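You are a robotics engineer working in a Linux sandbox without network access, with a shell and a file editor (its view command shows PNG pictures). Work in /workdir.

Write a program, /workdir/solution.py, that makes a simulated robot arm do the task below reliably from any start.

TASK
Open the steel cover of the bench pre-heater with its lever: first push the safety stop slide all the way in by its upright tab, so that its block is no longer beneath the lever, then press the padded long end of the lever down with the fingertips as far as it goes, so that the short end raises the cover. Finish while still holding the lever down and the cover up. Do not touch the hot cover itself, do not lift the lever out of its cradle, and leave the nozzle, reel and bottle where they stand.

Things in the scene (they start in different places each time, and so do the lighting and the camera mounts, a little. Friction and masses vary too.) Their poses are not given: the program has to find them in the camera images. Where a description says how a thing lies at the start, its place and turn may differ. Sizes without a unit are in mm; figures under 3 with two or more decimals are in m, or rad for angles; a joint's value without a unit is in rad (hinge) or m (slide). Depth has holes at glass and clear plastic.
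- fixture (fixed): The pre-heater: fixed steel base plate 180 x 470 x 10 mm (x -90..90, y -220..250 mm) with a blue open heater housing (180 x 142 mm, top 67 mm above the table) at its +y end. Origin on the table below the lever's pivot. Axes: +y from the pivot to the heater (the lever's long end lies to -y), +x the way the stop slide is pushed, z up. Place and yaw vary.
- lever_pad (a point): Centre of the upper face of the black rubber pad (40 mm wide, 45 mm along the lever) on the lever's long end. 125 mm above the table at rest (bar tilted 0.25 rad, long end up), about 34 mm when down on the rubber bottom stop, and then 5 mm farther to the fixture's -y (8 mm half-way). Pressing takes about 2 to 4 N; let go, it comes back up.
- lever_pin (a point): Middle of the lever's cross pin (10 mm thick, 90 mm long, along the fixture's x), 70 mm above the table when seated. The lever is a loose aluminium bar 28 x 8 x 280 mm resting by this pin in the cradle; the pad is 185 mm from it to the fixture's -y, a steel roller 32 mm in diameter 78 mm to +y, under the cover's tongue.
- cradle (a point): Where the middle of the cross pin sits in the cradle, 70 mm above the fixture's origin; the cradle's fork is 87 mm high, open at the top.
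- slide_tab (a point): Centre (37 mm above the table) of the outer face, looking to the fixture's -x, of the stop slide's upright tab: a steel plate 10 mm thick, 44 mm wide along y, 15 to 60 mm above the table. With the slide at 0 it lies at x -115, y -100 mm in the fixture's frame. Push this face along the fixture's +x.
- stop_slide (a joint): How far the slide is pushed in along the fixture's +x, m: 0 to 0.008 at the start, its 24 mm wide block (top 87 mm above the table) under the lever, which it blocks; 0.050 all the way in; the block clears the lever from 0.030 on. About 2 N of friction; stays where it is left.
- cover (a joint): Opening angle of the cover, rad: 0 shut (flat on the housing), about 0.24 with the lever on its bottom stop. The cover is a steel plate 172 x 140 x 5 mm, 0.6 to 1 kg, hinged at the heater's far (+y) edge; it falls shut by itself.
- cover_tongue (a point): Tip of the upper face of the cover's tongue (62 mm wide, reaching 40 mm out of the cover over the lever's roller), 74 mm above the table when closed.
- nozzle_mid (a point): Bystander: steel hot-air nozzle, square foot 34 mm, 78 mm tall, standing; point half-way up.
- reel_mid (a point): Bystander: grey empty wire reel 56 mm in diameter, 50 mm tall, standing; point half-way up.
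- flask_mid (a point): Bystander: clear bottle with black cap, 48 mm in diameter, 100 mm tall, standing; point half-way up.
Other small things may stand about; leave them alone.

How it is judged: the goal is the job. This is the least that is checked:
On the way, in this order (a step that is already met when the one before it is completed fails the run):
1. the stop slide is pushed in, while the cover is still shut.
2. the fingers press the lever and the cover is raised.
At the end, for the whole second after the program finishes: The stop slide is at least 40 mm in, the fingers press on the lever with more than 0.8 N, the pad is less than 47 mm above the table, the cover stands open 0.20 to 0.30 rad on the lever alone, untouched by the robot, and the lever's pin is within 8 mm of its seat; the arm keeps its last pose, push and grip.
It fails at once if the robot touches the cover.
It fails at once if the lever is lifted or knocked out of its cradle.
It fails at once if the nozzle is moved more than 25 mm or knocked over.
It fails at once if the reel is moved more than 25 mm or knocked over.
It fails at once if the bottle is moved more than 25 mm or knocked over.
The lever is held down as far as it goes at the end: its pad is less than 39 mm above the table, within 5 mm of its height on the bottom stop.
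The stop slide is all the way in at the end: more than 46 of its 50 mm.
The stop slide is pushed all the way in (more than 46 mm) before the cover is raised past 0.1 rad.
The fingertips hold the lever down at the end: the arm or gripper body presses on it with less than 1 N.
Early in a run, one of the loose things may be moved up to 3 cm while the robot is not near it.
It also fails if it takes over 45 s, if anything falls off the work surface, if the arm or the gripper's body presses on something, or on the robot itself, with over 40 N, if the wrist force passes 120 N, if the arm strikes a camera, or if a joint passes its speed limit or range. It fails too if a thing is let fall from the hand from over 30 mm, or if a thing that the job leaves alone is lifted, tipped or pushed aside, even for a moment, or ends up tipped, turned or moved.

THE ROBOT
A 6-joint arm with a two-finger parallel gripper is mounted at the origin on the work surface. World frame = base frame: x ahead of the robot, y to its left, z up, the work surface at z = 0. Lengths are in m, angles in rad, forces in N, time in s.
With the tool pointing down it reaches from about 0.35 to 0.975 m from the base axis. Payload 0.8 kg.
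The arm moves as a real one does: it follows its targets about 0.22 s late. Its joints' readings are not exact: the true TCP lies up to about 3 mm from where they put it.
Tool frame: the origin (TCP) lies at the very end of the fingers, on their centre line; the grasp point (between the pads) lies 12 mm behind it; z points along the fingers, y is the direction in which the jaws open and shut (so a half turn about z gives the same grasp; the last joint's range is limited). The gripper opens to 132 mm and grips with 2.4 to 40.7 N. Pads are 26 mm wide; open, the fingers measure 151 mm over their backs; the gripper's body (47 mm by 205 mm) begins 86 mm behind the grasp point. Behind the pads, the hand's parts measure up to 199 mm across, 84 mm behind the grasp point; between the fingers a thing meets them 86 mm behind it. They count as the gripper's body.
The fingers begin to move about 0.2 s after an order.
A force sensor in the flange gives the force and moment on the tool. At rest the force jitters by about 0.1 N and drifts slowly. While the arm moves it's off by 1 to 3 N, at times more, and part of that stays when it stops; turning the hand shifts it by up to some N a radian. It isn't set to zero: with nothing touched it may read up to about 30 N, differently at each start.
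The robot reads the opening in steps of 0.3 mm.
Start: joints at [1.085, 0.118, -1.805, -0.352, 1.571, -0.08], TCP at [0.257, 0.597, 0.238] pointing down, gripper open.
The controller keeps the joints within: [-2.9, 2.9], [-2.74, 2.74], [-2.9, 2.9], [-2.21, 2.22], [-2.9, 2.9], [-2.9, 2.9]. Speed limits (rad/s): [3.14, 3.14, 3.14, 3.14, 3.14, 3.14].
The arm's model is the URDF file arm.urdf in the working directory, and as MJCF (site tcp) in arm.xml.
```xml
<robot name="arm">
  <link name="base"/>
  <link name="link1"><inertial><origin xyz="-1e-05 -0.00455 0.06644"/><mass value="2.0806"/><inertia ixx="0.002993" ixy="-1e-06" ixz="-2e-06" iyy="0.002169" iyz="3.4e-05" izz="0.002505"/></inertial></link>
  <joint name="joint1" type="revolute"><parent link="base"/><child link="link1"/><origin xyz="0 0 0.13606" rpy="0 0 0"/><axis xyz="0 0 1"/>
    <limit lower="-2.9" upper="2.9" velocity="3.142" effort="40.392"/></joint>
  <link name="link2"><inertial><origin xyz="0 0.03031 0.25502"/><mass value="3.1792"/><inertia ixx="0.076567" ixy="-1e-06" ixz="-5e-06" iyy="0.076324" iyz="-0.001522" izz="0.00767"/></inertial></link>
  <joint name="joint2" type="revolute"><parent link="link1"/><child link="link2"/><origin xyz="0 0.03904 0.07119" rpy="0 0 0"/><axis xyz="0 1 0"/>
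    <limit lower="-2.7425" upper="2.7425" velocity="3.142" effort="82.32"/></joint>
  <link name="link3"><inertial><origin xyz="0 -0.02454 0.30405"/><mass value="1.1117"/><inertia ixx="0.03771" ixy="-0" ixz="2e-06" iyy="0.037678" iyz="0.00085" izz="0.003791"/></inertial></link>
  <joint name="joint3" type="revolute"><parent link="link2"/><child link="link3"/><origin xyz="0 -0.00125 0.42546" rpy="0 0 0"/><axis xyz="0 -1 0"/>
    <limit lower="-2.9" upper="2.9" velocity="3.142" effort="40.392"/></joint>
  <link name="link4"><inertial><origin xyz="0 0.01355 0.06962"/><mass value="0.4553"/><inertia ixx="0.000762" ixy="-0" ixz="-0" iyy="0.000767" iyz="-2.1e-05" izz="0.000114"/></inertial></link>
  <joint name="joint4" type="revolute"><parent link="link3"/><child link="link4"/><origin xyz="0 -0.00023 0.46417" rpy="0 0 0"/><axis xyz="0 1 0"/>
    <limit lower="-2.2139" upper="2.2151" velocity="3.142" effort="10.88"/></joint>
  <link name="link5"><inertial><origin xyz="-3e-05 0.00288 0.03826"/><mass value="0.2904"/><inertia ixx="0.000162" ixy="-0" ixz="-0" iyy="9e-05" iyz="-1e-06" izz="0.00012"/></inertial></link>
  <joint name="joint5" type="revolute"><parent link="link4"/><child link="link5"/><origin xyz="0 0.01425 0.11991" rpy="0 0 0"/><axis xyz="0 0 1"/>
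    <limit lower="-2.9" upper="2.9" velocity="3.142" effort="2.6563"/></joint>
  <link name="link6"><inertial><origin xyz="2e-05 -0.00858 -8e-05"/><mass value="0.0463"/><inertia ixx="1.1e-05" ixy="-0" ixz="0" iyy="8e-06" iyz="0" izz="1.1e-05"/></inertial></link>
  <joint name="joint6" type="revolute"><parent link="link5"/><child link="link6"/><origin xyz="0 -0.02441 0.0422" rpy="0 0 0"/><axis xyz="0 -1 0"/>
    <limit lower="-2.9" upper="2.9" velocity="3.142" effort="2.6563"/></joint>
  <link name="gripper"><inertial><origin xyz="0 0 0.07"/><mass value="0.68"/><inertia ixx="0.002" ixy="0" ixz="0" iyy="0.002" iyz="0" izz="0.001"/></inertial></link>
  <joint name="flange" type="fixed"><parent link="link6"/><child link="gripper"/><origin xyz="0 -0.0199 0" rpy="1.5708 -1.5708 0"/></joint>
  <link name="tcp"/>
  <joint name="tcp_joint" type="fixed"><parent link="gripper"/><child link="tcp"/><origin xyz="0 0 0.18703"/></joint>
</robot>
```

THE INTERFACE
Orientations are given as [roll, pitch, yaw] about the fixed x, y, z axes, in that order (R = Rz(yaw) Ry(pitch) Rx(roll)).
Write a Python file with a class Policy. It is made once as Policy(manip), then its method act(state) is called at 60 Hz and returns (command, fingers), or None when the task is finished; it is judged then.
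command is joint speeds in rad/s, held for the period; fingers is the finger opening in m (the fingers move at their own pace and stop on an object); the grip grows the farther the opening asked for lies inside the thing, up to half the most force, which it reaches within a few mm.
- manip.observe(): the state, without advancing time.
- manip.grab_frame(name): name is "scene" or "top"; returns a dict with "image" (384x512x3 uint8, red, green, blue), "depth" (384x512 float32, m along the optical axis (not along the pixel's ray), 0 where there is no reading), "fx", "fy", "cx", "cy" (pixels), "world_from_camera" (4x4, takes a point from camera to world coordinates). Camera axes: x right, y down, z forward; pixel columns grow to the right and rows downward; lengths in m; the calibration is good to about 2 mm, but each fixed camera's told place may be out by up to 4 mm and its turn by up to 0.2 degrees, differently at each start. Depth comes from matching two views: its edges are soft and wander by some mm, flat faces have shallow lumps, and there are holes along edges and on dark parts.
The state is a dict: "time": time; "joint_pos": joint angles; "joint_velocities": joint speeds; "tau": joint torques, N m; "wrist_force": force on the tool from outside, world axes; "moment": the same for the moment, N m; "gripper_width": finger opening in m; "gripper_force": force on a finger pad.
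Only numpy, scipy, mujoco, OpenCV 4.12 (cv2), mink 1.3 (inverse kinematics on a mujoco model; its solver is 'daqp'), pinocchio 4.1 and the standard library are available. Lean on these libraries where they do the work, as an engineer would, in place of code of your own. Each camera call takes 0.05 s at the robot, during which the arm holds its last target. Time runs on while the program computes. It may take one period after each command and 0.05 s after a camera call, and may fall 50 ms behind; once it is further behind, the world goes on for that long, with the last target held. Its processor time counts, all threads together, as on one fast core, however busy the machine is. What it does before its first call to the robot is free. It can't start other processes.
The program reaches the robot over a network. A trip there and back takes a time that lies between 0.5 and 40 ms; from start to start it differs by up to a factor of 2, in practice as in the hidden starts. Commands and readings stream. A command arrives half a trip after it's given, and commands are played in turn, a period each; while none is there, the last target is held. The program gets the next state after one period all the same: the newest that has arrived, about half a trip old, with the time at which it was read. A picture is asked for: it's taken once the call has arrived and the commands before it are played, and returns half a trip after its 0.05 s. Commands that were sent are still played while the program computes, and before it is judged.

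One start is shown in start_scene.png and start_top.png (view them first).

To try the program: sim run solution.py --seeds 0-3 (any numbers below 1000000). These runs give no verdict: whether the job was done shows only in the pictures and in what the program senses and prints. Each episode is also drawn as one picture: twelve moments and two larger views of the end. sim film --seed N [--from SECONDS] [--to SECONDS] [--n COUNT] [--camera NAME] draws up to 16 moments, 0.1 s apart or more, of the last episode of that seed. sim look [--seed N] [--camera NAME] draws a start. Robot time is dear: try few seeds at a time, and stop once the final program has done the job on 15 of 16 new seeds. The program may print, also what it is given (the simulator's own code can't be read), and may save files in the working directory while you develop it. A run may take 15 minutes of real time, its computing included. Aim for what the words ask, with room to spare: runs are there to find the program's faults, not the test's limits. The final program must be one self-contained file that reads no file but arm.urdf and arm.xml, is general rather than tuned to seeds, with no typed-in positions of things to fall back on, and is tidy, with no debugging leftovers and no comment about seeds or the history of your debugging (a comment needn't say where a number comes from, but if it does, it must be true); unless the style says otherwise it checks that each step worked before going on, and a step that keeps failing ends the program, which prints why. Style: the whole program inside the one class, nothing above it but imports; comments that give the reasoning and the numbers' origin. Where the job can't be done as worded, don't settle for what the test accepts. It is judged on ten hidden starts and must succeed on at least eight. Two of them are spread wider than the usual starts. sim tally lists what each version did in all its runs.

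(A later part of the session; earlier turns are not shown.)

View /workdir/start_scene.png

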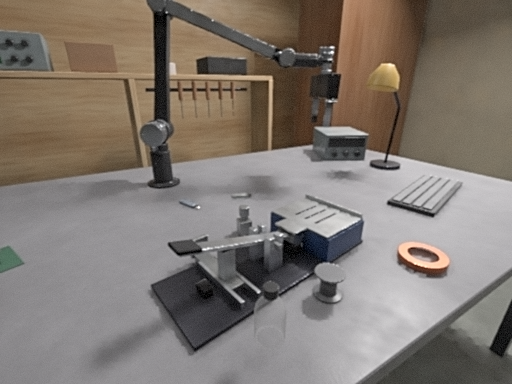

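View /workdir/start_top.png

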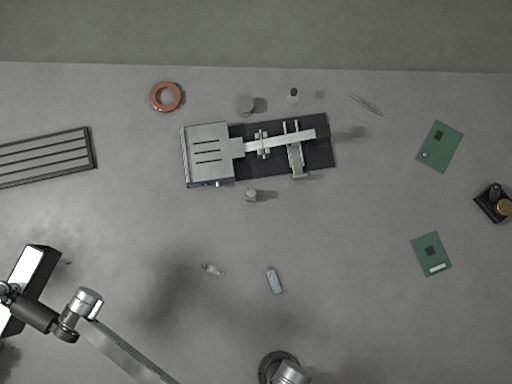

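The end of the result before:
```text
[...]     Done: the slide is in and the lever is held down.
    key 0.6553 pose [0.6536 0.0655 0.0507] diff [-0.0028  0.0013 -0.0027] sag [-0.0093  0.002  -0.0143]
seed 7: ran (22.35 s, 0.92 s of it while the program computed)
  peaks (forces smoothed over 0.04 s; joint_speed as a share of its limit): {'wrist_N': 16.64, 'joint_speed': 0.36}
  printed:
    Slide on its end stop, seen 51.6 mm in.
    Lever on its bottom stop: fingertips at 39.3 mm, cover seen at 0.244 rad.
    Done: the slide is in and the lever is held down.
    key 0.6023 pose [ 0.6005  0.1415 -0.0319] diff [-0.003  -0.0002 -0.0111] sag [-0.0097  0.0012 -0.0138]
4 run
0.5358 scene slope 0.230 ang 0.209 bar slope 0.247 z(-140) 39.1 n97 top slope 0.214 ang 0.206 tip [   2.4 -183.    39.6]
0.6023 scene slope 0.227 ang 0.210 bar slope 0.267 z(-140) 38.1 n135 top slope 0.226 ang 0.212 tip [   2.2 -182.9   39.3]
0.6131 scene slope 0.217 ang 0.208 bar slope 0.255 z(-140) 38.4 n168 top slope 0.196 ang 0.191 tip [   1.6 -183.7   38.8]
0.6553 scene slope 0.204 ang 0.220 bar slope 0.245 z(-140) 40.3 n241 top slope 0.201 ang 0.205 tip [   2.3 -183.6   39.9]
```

```bash
cd /workdir; sed -n 1,215p solution.py; sim run solution.py --seeds 1000-1007
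```

```text
import cv2
import mink
import mujoco
import numpy as np
from scipy.optimize import least_squares


class Policy:
    """Push the pre-heater's stop slide in, then hold its lever down.

    The fixture is found by fitting a model of boxes to both depth cameras. Both
    strokes are made with the shut fingers pointing down and end on force, so
    their last millimetres do not depend on the cameras. The job is written as
    generators that yield one joint speed command per period.

    Lengths are in m and, unless called "world", in the fixture's frame.
    """

    class Failed(Exception):
        """A step did not work; the message says why."""

    DT = 1 / 60
    TRIES = 3

    # From the task's description.
    PIN_Z = 0.070
    REST_TILT = 0.25
    TAB_X, TAB_Y, TAB_Z = -0.115, -0.100, 0.037
    SLIDE_TRAVEL = 0.050
    BLOCK_HALF = 0.012
    PAD_RADIUS = 0.185
    PAD_UP_Z, PAD_DOWN_Z = 0.125, 0.034
    FINGER_HALF = 0.013

    # Boxes (low corner, high corner), the grounded ones continued below the table.
    # Sizes are the description's; where the housing, the tongue and the hinge lie
    # along y was measured in depth pictures.
    HINGE_Y = 0.230
    PLATE = ((-0.090, -0.220, -0.050), (0.090, 0.250, 0.010))
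    HOUSING = ((-0.090, 0.099, -0.050), (0.090, 0.241, 0.074))
    TONGUE = ((-0.031, 0.061, 0.069), (0.031, 0.110, 0.074))
    # These two are in the lever's frame: origin at the pin, y along the bar.
    BAR = ((-0.014, -0.205, -0.004), (0.014, 0.075, 0.004))
    PAD = ((-0.020, -0.2075, -0.004), (0.020, -0.1625, 0.0095))

    CELL = 0.007      # of the height map; the fine fit needs a start within ~15 mm
    TRAVEL_Z = 0.19   # 60 mm over the raised pad, the highest thing on the way
    STANDOFF = 0.020  # start of a stroke: about twice the cameras' and arm's error

    # The fingers' start and end of the push. They work at the tab's mid height.
    PUSH_START = np.array([TAB_X - FINGER_HALF - STANDOFF, TAB_Y, TAB_Z])
    PUSH_END_X = TAB_X - FINGER_HALF + SLIDE_TRAVEL

    # A stroke takes up to 4 N and the sensor may be 3 N off, so an end stop must
    # push back with more than 7 N. Far more would tip the lever about its bottom
    # stop and lift the pin out of the cradle.
    STOP_FORCE = 8.0
    BUMP_FORCE = 12.0   # in free motion: well over the sensor's error, far under the limits

    def __init__(self, manip):
        self.manip = manip
        self.model = mujoco.MjModel.from_xml_path("arm.xml")
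        self.sensed = mink.Configuration(self.model)
        self.target = mink.Configuration(self.model)
        self.task = mink.FrameTask("tcp", "site", position_cost=1.0, orientation_cost=0.3)
        self.limits = [
            mink.ConfigurationLimit(self.model),
            mink.VelocityLimit(self.model, {f"joint{i}": 2.0 for i in range(1, 7)}),   # of 3.14 rad/s
        ]
        self.templates = [self.template(yaw) for yaw in np.radians(np.arange(-180, 180, 4))]
        self.state = None
        self.pose = None          # the fixture's world x, y and yaw
        self.seen = {}            # the same as each camera sees it
        self.hand = None          # world orientation of the tool at work
        self.sag = np.zeros(3)    # world offset of the target that cancels the servos' error
        self.forces = []
        self.job = self.run()

    def act(self, state):
        self.state = state
        self.sensed.update(state["joint_pos"])
        self.forces.append(np.array(state["wrist_force"]))
        try:
            return next(self.job), 0.0
        except StopIteration:
            return None
        except self.Failed as why:
            print("Stopped:", why)
            return None

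    # ---------------------------------------------------------------- the job

    def run(self):
        self.target.update(self.state["joint_pos"])
        yield from self.retry(self.locate)
        yield from self.retry(self.push_slide)
        yield from self.retry(self.press_lever)
        print("Done: the slide is in and the lever is held down.")

    def retry(self, step):
        for _ in range(self.TRIES):
            fault = yield from step()
            if fault is None:
                return
            print(f"{step.__name__}: {fault}")
        raise self.Failed(f"{step.__name__} failed {self.TRIES} times")

    def locate(self):
        yield from self.wait(0.1)
        clouds = {name: self.cloud(name) for name in ("top", "scene")}
        pose = self.search(clouds["top"])
        for name, points in clouds.items():
            pose = self.seen[name] = self.refine(points, pose)
            if np.count_nonzero(self.on_long_end(self.to_fixture(points, pose))) < 50:
                return f"the {name} camera sees no lever where the fitted fixture has it"
        top, scene = self.seen["top"], self.seen["scene"]
        if np.linalg.norm(top[:2] - scene[:2]) > 0.025 or abs(top[2] - scene[2]) > 0.08:
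            return "the cameras disagree about the fixture's place"
        # Their errors are independent; the scene camera is nearer, so it counts more.
        self.pose = 0.4 * top + 0.6 * scene
        if self.in_the_way():
            return "something stands where the fingers must come down before the tab"
        self.hand = self.choose_hand()

    def choose_hand(self):
        """Tool down with the jaws' axis along the lever.

        The gripper's long body then stays beside the lever during the push and short
        of the cover during the press. Of the two half turns, take the one that keeps
        the last joint nearer the middle of its range.
        """
        facing = self.target.q.copy()
        facing[0], facing[5] = np.arctan2(self.pose[1], self.pose[0]), 0.0
        neutral = self.tool(mink.Configuration(self.model, facing)).rotation()
        ways = [mink.SO3.from_rpy_radians(np.pi, 0, self.pose[2] + half) for half in (0, np.pi)]
        return min(ways, key=lambda way: np.linalg.norm(way.minus(neutral)))

    def push_slide(self):
        start = self.PUSH_START
        above = np.array([*start[:2], self.TRAVEL_Z])
        yield from self.move(above, 0.30)
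        yield from self.settle(above)
        if self.state["gripper_width"] > 0.005:
            return "the fingers did not shut"
        if not (yield from self.move(start, 0.10, guarded=True)):
            yield from self.move(above, 0.10)
            return "the fingers hit something on the way down"
        yield from self.settle(start)

        stopped = yield from self.stroke(lambda s: start + [s, 0, 0], np.array([1.0, 0, 0]),
                                         self.PUSH_END_X - start[0])
        miss = self.tip()[0] - self.PUSH_END_X
        # Back off first, so that the fingers do not rub up the tab.
        clear = np.array([self.tip()[0] - self.STANDOFF, *start[1:]])
        yield from self.move(clear, 0.06)
        yield from self.wait(0.3)
        yield from self.move(np.array([*clear[:2], self.TRAVEL_Z]), 0.20)
        # 12 mm allows for the cameras' and the arm's errors together.
        if not stopped or abs(miss) > 0.012:
            return f"no end stop felt where it should be (fingers {miss * 1e3:+.0f} mm from there)"
        # A bystander can hide the block (nan); the stop that was felt must do then.
        slide = self.slide_position()
        if slide < self.SLIDE_TRAVEL - 0.005:
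            return f"the slide is seen only {slide * 1e3:.0f} mm in"
        print(f"Slide on its end stop, seen {slide * 1e3:.1f} mm in.")

    def press_lever(self):
        start_z = self.PAD_UP_Z + self.STANDOFF

        def path(s):
            """The pad's arc about the pin, reached straight from above."""
            z = start_z - s
            rise = min(z, self.PAD_UP_Z) - self.PIN_Z
            return np.array([0, -np.sqrt(self.PAD_RADIUS**2 - rise**2), z])

        above = np.array([*path(0)[:2], self.TRAVEL_Z])
        yield from self.move(above, 0.20)
        yield from self.move(path(0), 0.10)
        yield from self.settle(path(0))
        stopped = yield from self.stroke(path, np.array([0, 0, -1.0]), start_z - self.PAD_DOWN_Z)
        height, angle = self.tip()[2], self.cover_angle()
        found = f"fingertips at {height * 1e3:.1f} mm, cover seen at {angle:.3f} rad"
        # The fingertips' edge rests on the tilted pad above its centre; with the arm's
        # error they read about 6 mm high. The cover should be at 0.24 rad, and lumps in
        # the depth picture put that reading out by some hundredths.
        if stopped and height < self.PAD_DOWN_Z + 0.012 and abs(angle - 0.24) < 0.07:
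            print(f"Lever on its bottom stop: {found}.")
            return None
        yield from self.move(path(0), 0.04)   # lets the cover down gently
        return f"the lever is not on its bottom stop with the cover up ({found})"

    # ----------------------------------------------------------------- motion

    @staticmethod
    def tool(configuration):
        return configuration.get_transform_frame_to_world("tcp", "site")

    def tip(self):
        return self.to_fixture(self.tool(self.sensed).translation()[None], self.pose)[0]

    def turn(self):
        return mink.SO3.from_z_radians(self.pose[2]).as_matrix()

    def to_world(self, point):
        return self.turn() @ point + [*self.pose[:2], 0]

    def force(self, periods):
        """Mean of the last wrist force readings, along the fixture's axes."""
        return np.mean(self.forces[-periods:], axis=0) @ self.turn()

    def step(self, goal):
        """Joint speeds that take the servos' target to a world pose in one period."""
        self.task.set_target(goal)
        speeds = mink.solve_ik(self.target, [self.task], self.DT, "daqp", damping=1e-6,
                               limits=self.limits)
seed 1000: ran (21.54 s, 0.6 s of it while the program computed)
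  peaks (forces smoothed over 0.04 s; joint_speed as a share of its limit): {'wrist_N': 17.69, 'joint_speed': 0.41}
  printed:
    Slide on its end stop, seen 50.8 mm in.
    Lever on its bottom stop: fingertips at 39.1 mm, cover seen at 0.235 rad.
    Done: the slide is in and the lever is held down.
seed 1001: ran (22.63 s, 0.99 s of it while the program computed)
  peaks (forces smoothed over 0.04 s; joint_speed as a share of its limit): {'wrist_N': 12.78, 'joint_speed': 0.47}
  printed:
    Slide on its end stop, seen 51.0 mm in.
    Lever on its bottom stop: fingertips at 39.4 mm, cover seen at 0.236 rad.
    Done: the slide is in and the lever is held down.
seed 1002: ran (23.71 s, 1.04 s of it while the program computed)
  peaks (forces smoothed over 0.04 s; joint_speed as a share of its limit): {'wrist_N': 14.61, 'joint_speed': 0.39}
  printed:
    Slide on its end stop, seen 50.7 mm in.
    Lever on its bottom stop: fingertips at 40.0 mm, cover seen at 0.222 rad.
    Done: the slide is in and the lever is held down.
seed 1003: ran (24.08 s, 1.1 s of it while the program computed)
  peaks (forces smoothed over 0.04 s; joint_speed as a share of its limit): {'wrist_N': 14.14, 'joint_speed': 0.41}
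  printed:
    Slide on its end stop, seen 50.4 mm in.
    Lever on its bottom stop: fingertips at 39.8 mm, cover seen at 0.225 rad.
    Done: the slide is in and the lever is held down.
seed 1004: ran (22.71 s, 0.94 s of it while the program computed)
  peaks (forces smoothed over 0.04 s; joint_speed as a share of its limit): {'wrist_N': 16.72, 'joint_speed': 0.47}
  printed:
    Slide on its end stop, seen 51.3 mm in.
    Lever on its bottom stop: fingertips at 39.1 mm, cover seen at 0.218 rad.
    Done: the slide is in and the lever is held down.
seed 1005: ran (21.85 s, 0.75 s of it while the program computed)
  peaks (forces smoothed over 0.04 s; joint_speed as a share of its limit): {'wrist_N': 16.5, 'joint_speed': 0.35}
  printed:
    Slide on its end stop, seen 51.2 mm in.
    Lever on its bottom stop: fingertips at 37.8 mm, cover seen at 0.240 rad.
    Done: the slide is in and the lever is held down.
seed 1006: ran (22.07 s, 0.8 s of it while the program computed)
  peaks (forces smoothed over 0.04 s; joint_speed as a share of its limit): {'wrist_N': 15.68, 'joint_speed': 0.4}
  printed:
    Slide on its end stop, seen 51.3 mm in.
    Lever on its bottom stop: fingertips at 39.4 mm, cover seen at 0.249 rad.
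    Done: the slide is in and the lever is held down.
seed 1007: ran (22.12 s, 0.94 s of it while the program computed)
  peaks (forces smoothed over 0.04 s; joint_speed as a share of its limit): {'wrist_N': 17.04, 'joint_speed': 0.38}
  printed:
    Slide on its end stop, seen 50.6 mm in.
    Lever on its bottom stop: fingertips at 38.7 mm, cover seen at 0.232 rad.
    Done: the slide is in and the lever is held down.
seed 1000 drawn, picture: /workdir/pics/film_24_1000.png
seed 1001 drawn, picture: /workdir/pics/film_24_1001.png
seed 1002 drawn, picture: /workdir/pics/film_24_1002.png
seed 1003 drawn, picture: /workdir/pics/film_24_1003.png
seed 1004 drawn, picture: /workdir/pics/film_24_1004.png
seed 1005 drawn, picture: /workdir/pics/film_24_1005.png
seed 1006 drawn, picture: /workdir/pics/film_24_1006.png
seed 1007 drawn, picture: /workdir/pics/film_24_1007.png
8 run
```

```bash
cd /workdir; sim run solution.py --seeds 52000-52007 | grep -v drawn; python3 - <<'E'
import cv2,glob,numpy as np
for n,pat in(('a','*_100?.png'),('b','*_5200?.png')):
    r=[cv2.imread(f)[675:] for f in sorted(glob.glob('pics/film'+pat))]
    r=[np.hstack([x[60:360,150:500],x[130:430,640:1100]]) for x in r]
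    cv2.imwrite(f'pics/{n}.png',np.vstack([np.hstack(r[i:i+2]) for i in range(0,8,2)]))
E
sim tally
```

View /workdir/pics/a.png

View /workdir/pics/b.png

```text
seed 52000: ran (22.5 s, 1.32 s of it while the program computed)
  peaks (forces smoothed over 0.04 s; joint_speed as a share of its limit): {'wrist_N': 15.45, 'joint_speed': 0.42}
  printed:
    Slide on its end stop, seen 49.8 mm in.
    Lever on its bottom stop: fingertips at 40.2 mm, cover seen at 0.225 rad.
    Done: the slide is in and the lever is held down.
seed 52001: ran (24.78 s, 1.34 s of it while the program computed)
  peaks (forces smoothed over 0.04 s; joint_speed as a share of its limit): {'wrist_N': 14.32, 'joint_speed': 0.35}
  printed:
    Slide on its end stop, seen 50.8 mm in.
    Lever on its bottom stop: fingertips at 39.7 mm, cover seen at 0.239 rad.
    Done: the slide is in and the lever is held down.
seed 52002: ran (22.72 s, 1.32 s of it while the program computed)
  peaks (forces smoothed over 0.04 s; joint_speed as a share of its limit): {'wrist_N': 16.21, 'joint_speed': 0.41}
  printed:
    Slide on its end stop, seen 50.2 mm in.
    Lever on its bottom stop: fingertips at 40.5 mm, cover seen at 0.233 rad.
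    Done: the slide is in and the lever is held down.
seed 52003: ran (22.67 s, 1.24 s of it while the program computed)
  peaks (forces smoothed over 0.04 s; joint_speed as a share of its limit): {'wrist_N': 17.55, 'joint_speed': 0.45}
  printed:
    Slide on its end stop, seen 50.0 mm in.
    Lever on its bottom stop: fingertips at 39.9 mm, cover seen at 0.241 rad.
    Done: the slide is in and the lever is held down.
seed 52004: ran (23.03 s, 1.3 s of it while the program computed)
  peaks (forces smoothed over 0.04 s; joint_speed as a share of its limit): {'wrist_N': 16.92, 'joint_speed': 0.42}
  printed:
    Slide on its end stop, seen 51.4 mm in.
    Lever on its bottom stop: fingertips at 39.3 mm, cover seen at 0.228 rad.
    Done: the slide is in and the lever is held down.
seed 52005: ran (22.52 s, 1.4 s of it while the program computed)
  peaks (forces smoothed over 0.04 s; joint_speed as a share of its limit): {'wrist_N': 19.1, 'joint_speed': 0.38}
  printed:
    Slide on its end stop, seen 51.1 mm in.
    Lever on its bottom stop: fingertips at 39.6 mm, cover seen at 0.229 rad.
    Done: the slide is in and the lever is held down.
seed 52006: ran (22.89 s, 1.38 s of it while the program computed)
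  peaks (forces smoothed over 0.04 s; joint_speed as a share of its limit): {'wrist_N': 14.93, 'joint_speed': 0.4}
  printed:
    Slide on its end stop, seen 50.0 mm in.
    Lever on its bottom stop: fingertips at 39.4 mm, cover seen at 0.223 rad.
    Done: the slide is in and the lever is held down.
seed 52007: ran (22.63 s, 1.23 s of it while the program computed)
  peaks (forces smoothed over 0.04 s; joint_speed as a share of its limit): {'wrist_N': 14.33, 'joint_speed': 0.5}
  printed:
    Slide on its end stop, seen 50.6 mm in.
    Lever on its bottom stop: fingertips at 39.2 mm, cover seen at 0.224 rad.
    Done: the slide is in and the lever is held down.
8 run
version 1, cap.py: 8 runs, on seeds 0-7; peak wrist force 3 N, highest fall 0 mm, largest shift of a thing to be left alone 0 mm
version 2, dev.py: 1 runs, on seeds 0; peak wrist force 15 N, highest fall 0 mm, largest shift of a thing to be left alone 0 mm
version 3, dev.py: 3 runs, on seeds 1-3; peak wrist force 18 N, highest fall 0 mm, largest shift of a thing to be left alone 0 mm
version 4, dev.py: 4 runs, on seeds 4-7; peak wrist force 19 N, highest fall 0 mm, largest shift of a thing to be left alone 0 mm
version 5, solution.py as it stands: 16 runs, on seeds 1000-1007,52000-52007; peak wrist force 19 N, highest fall 0 mm, largest shift of a thing to be left alone 0 mm
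```

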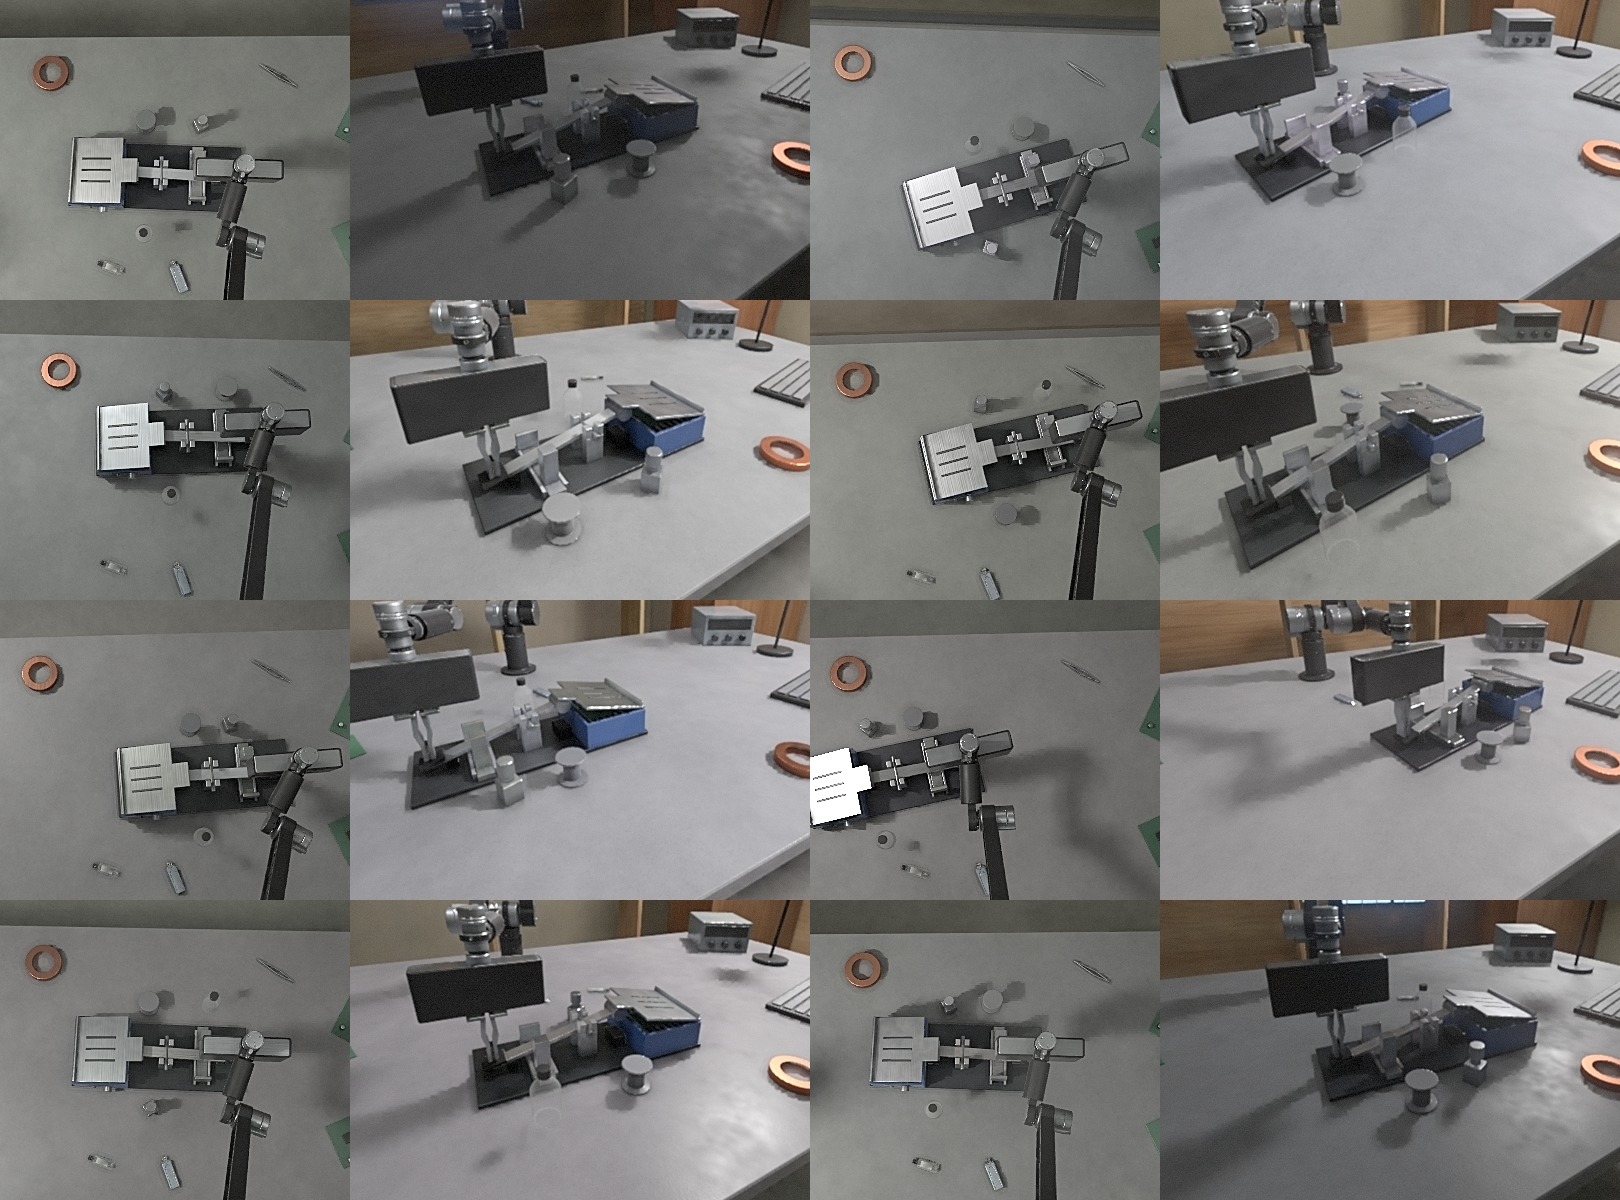

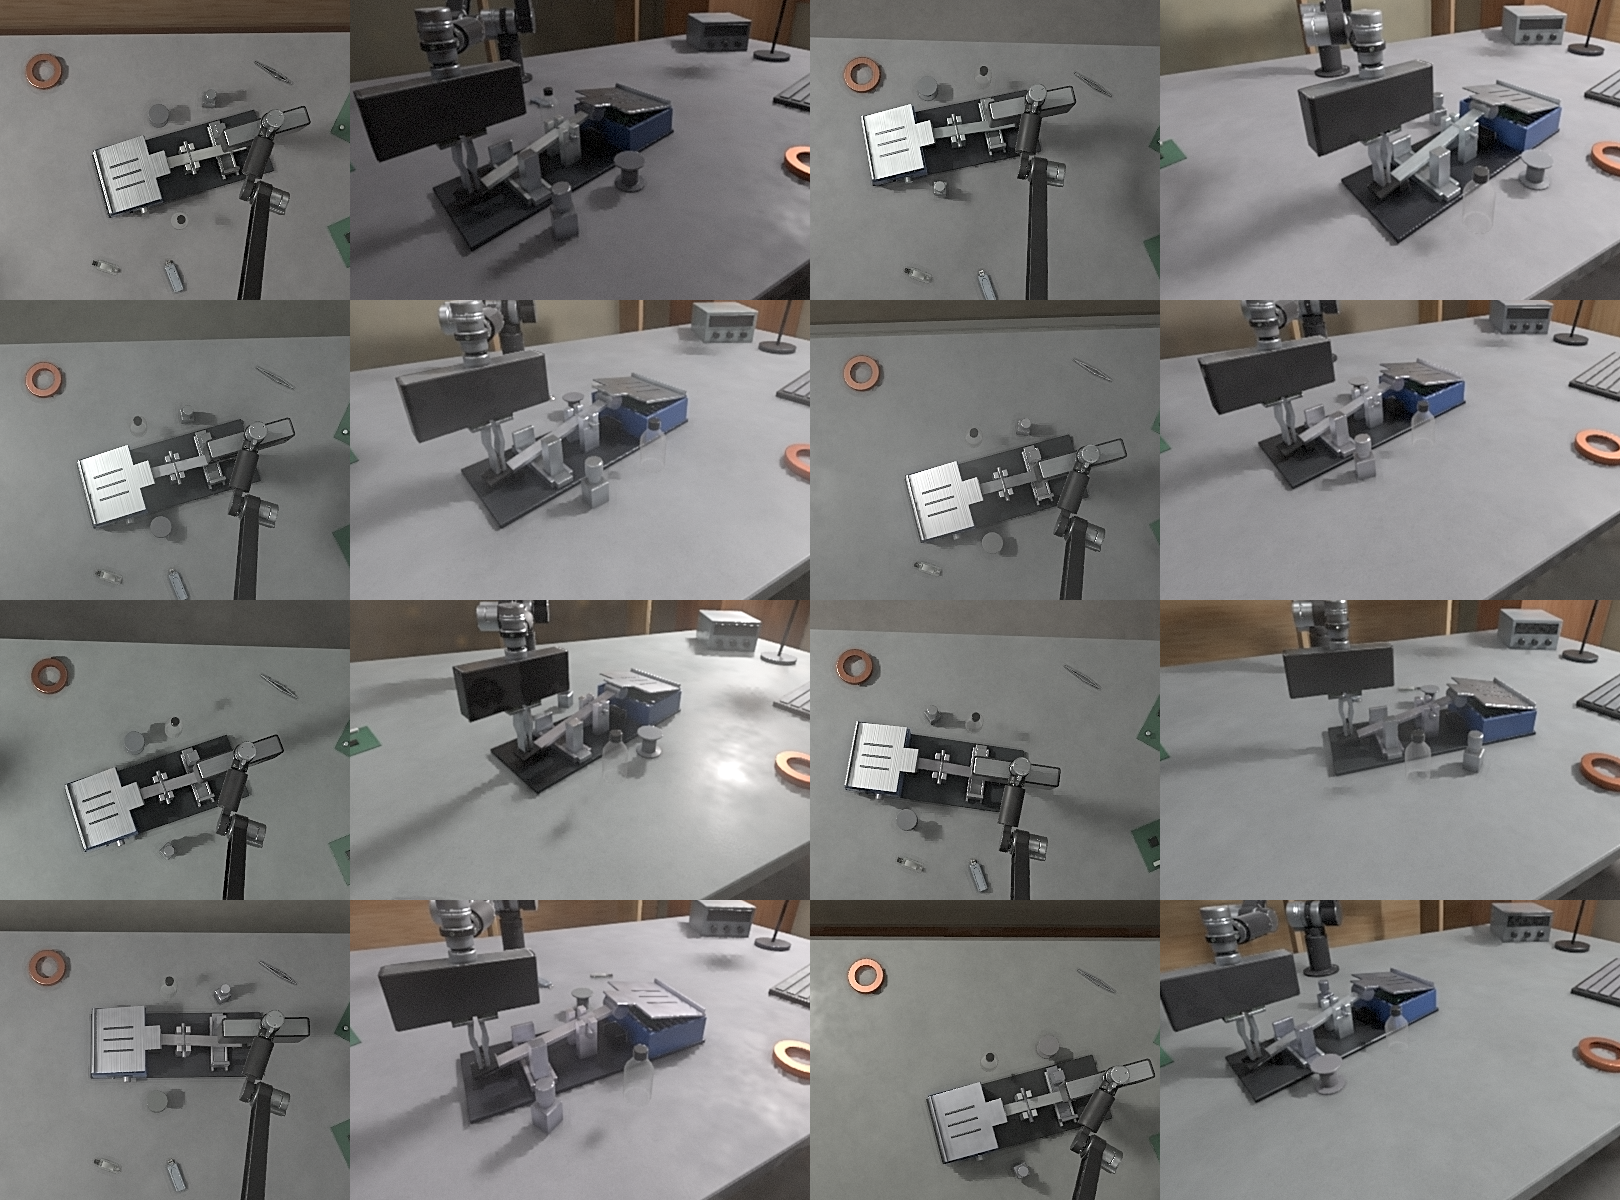

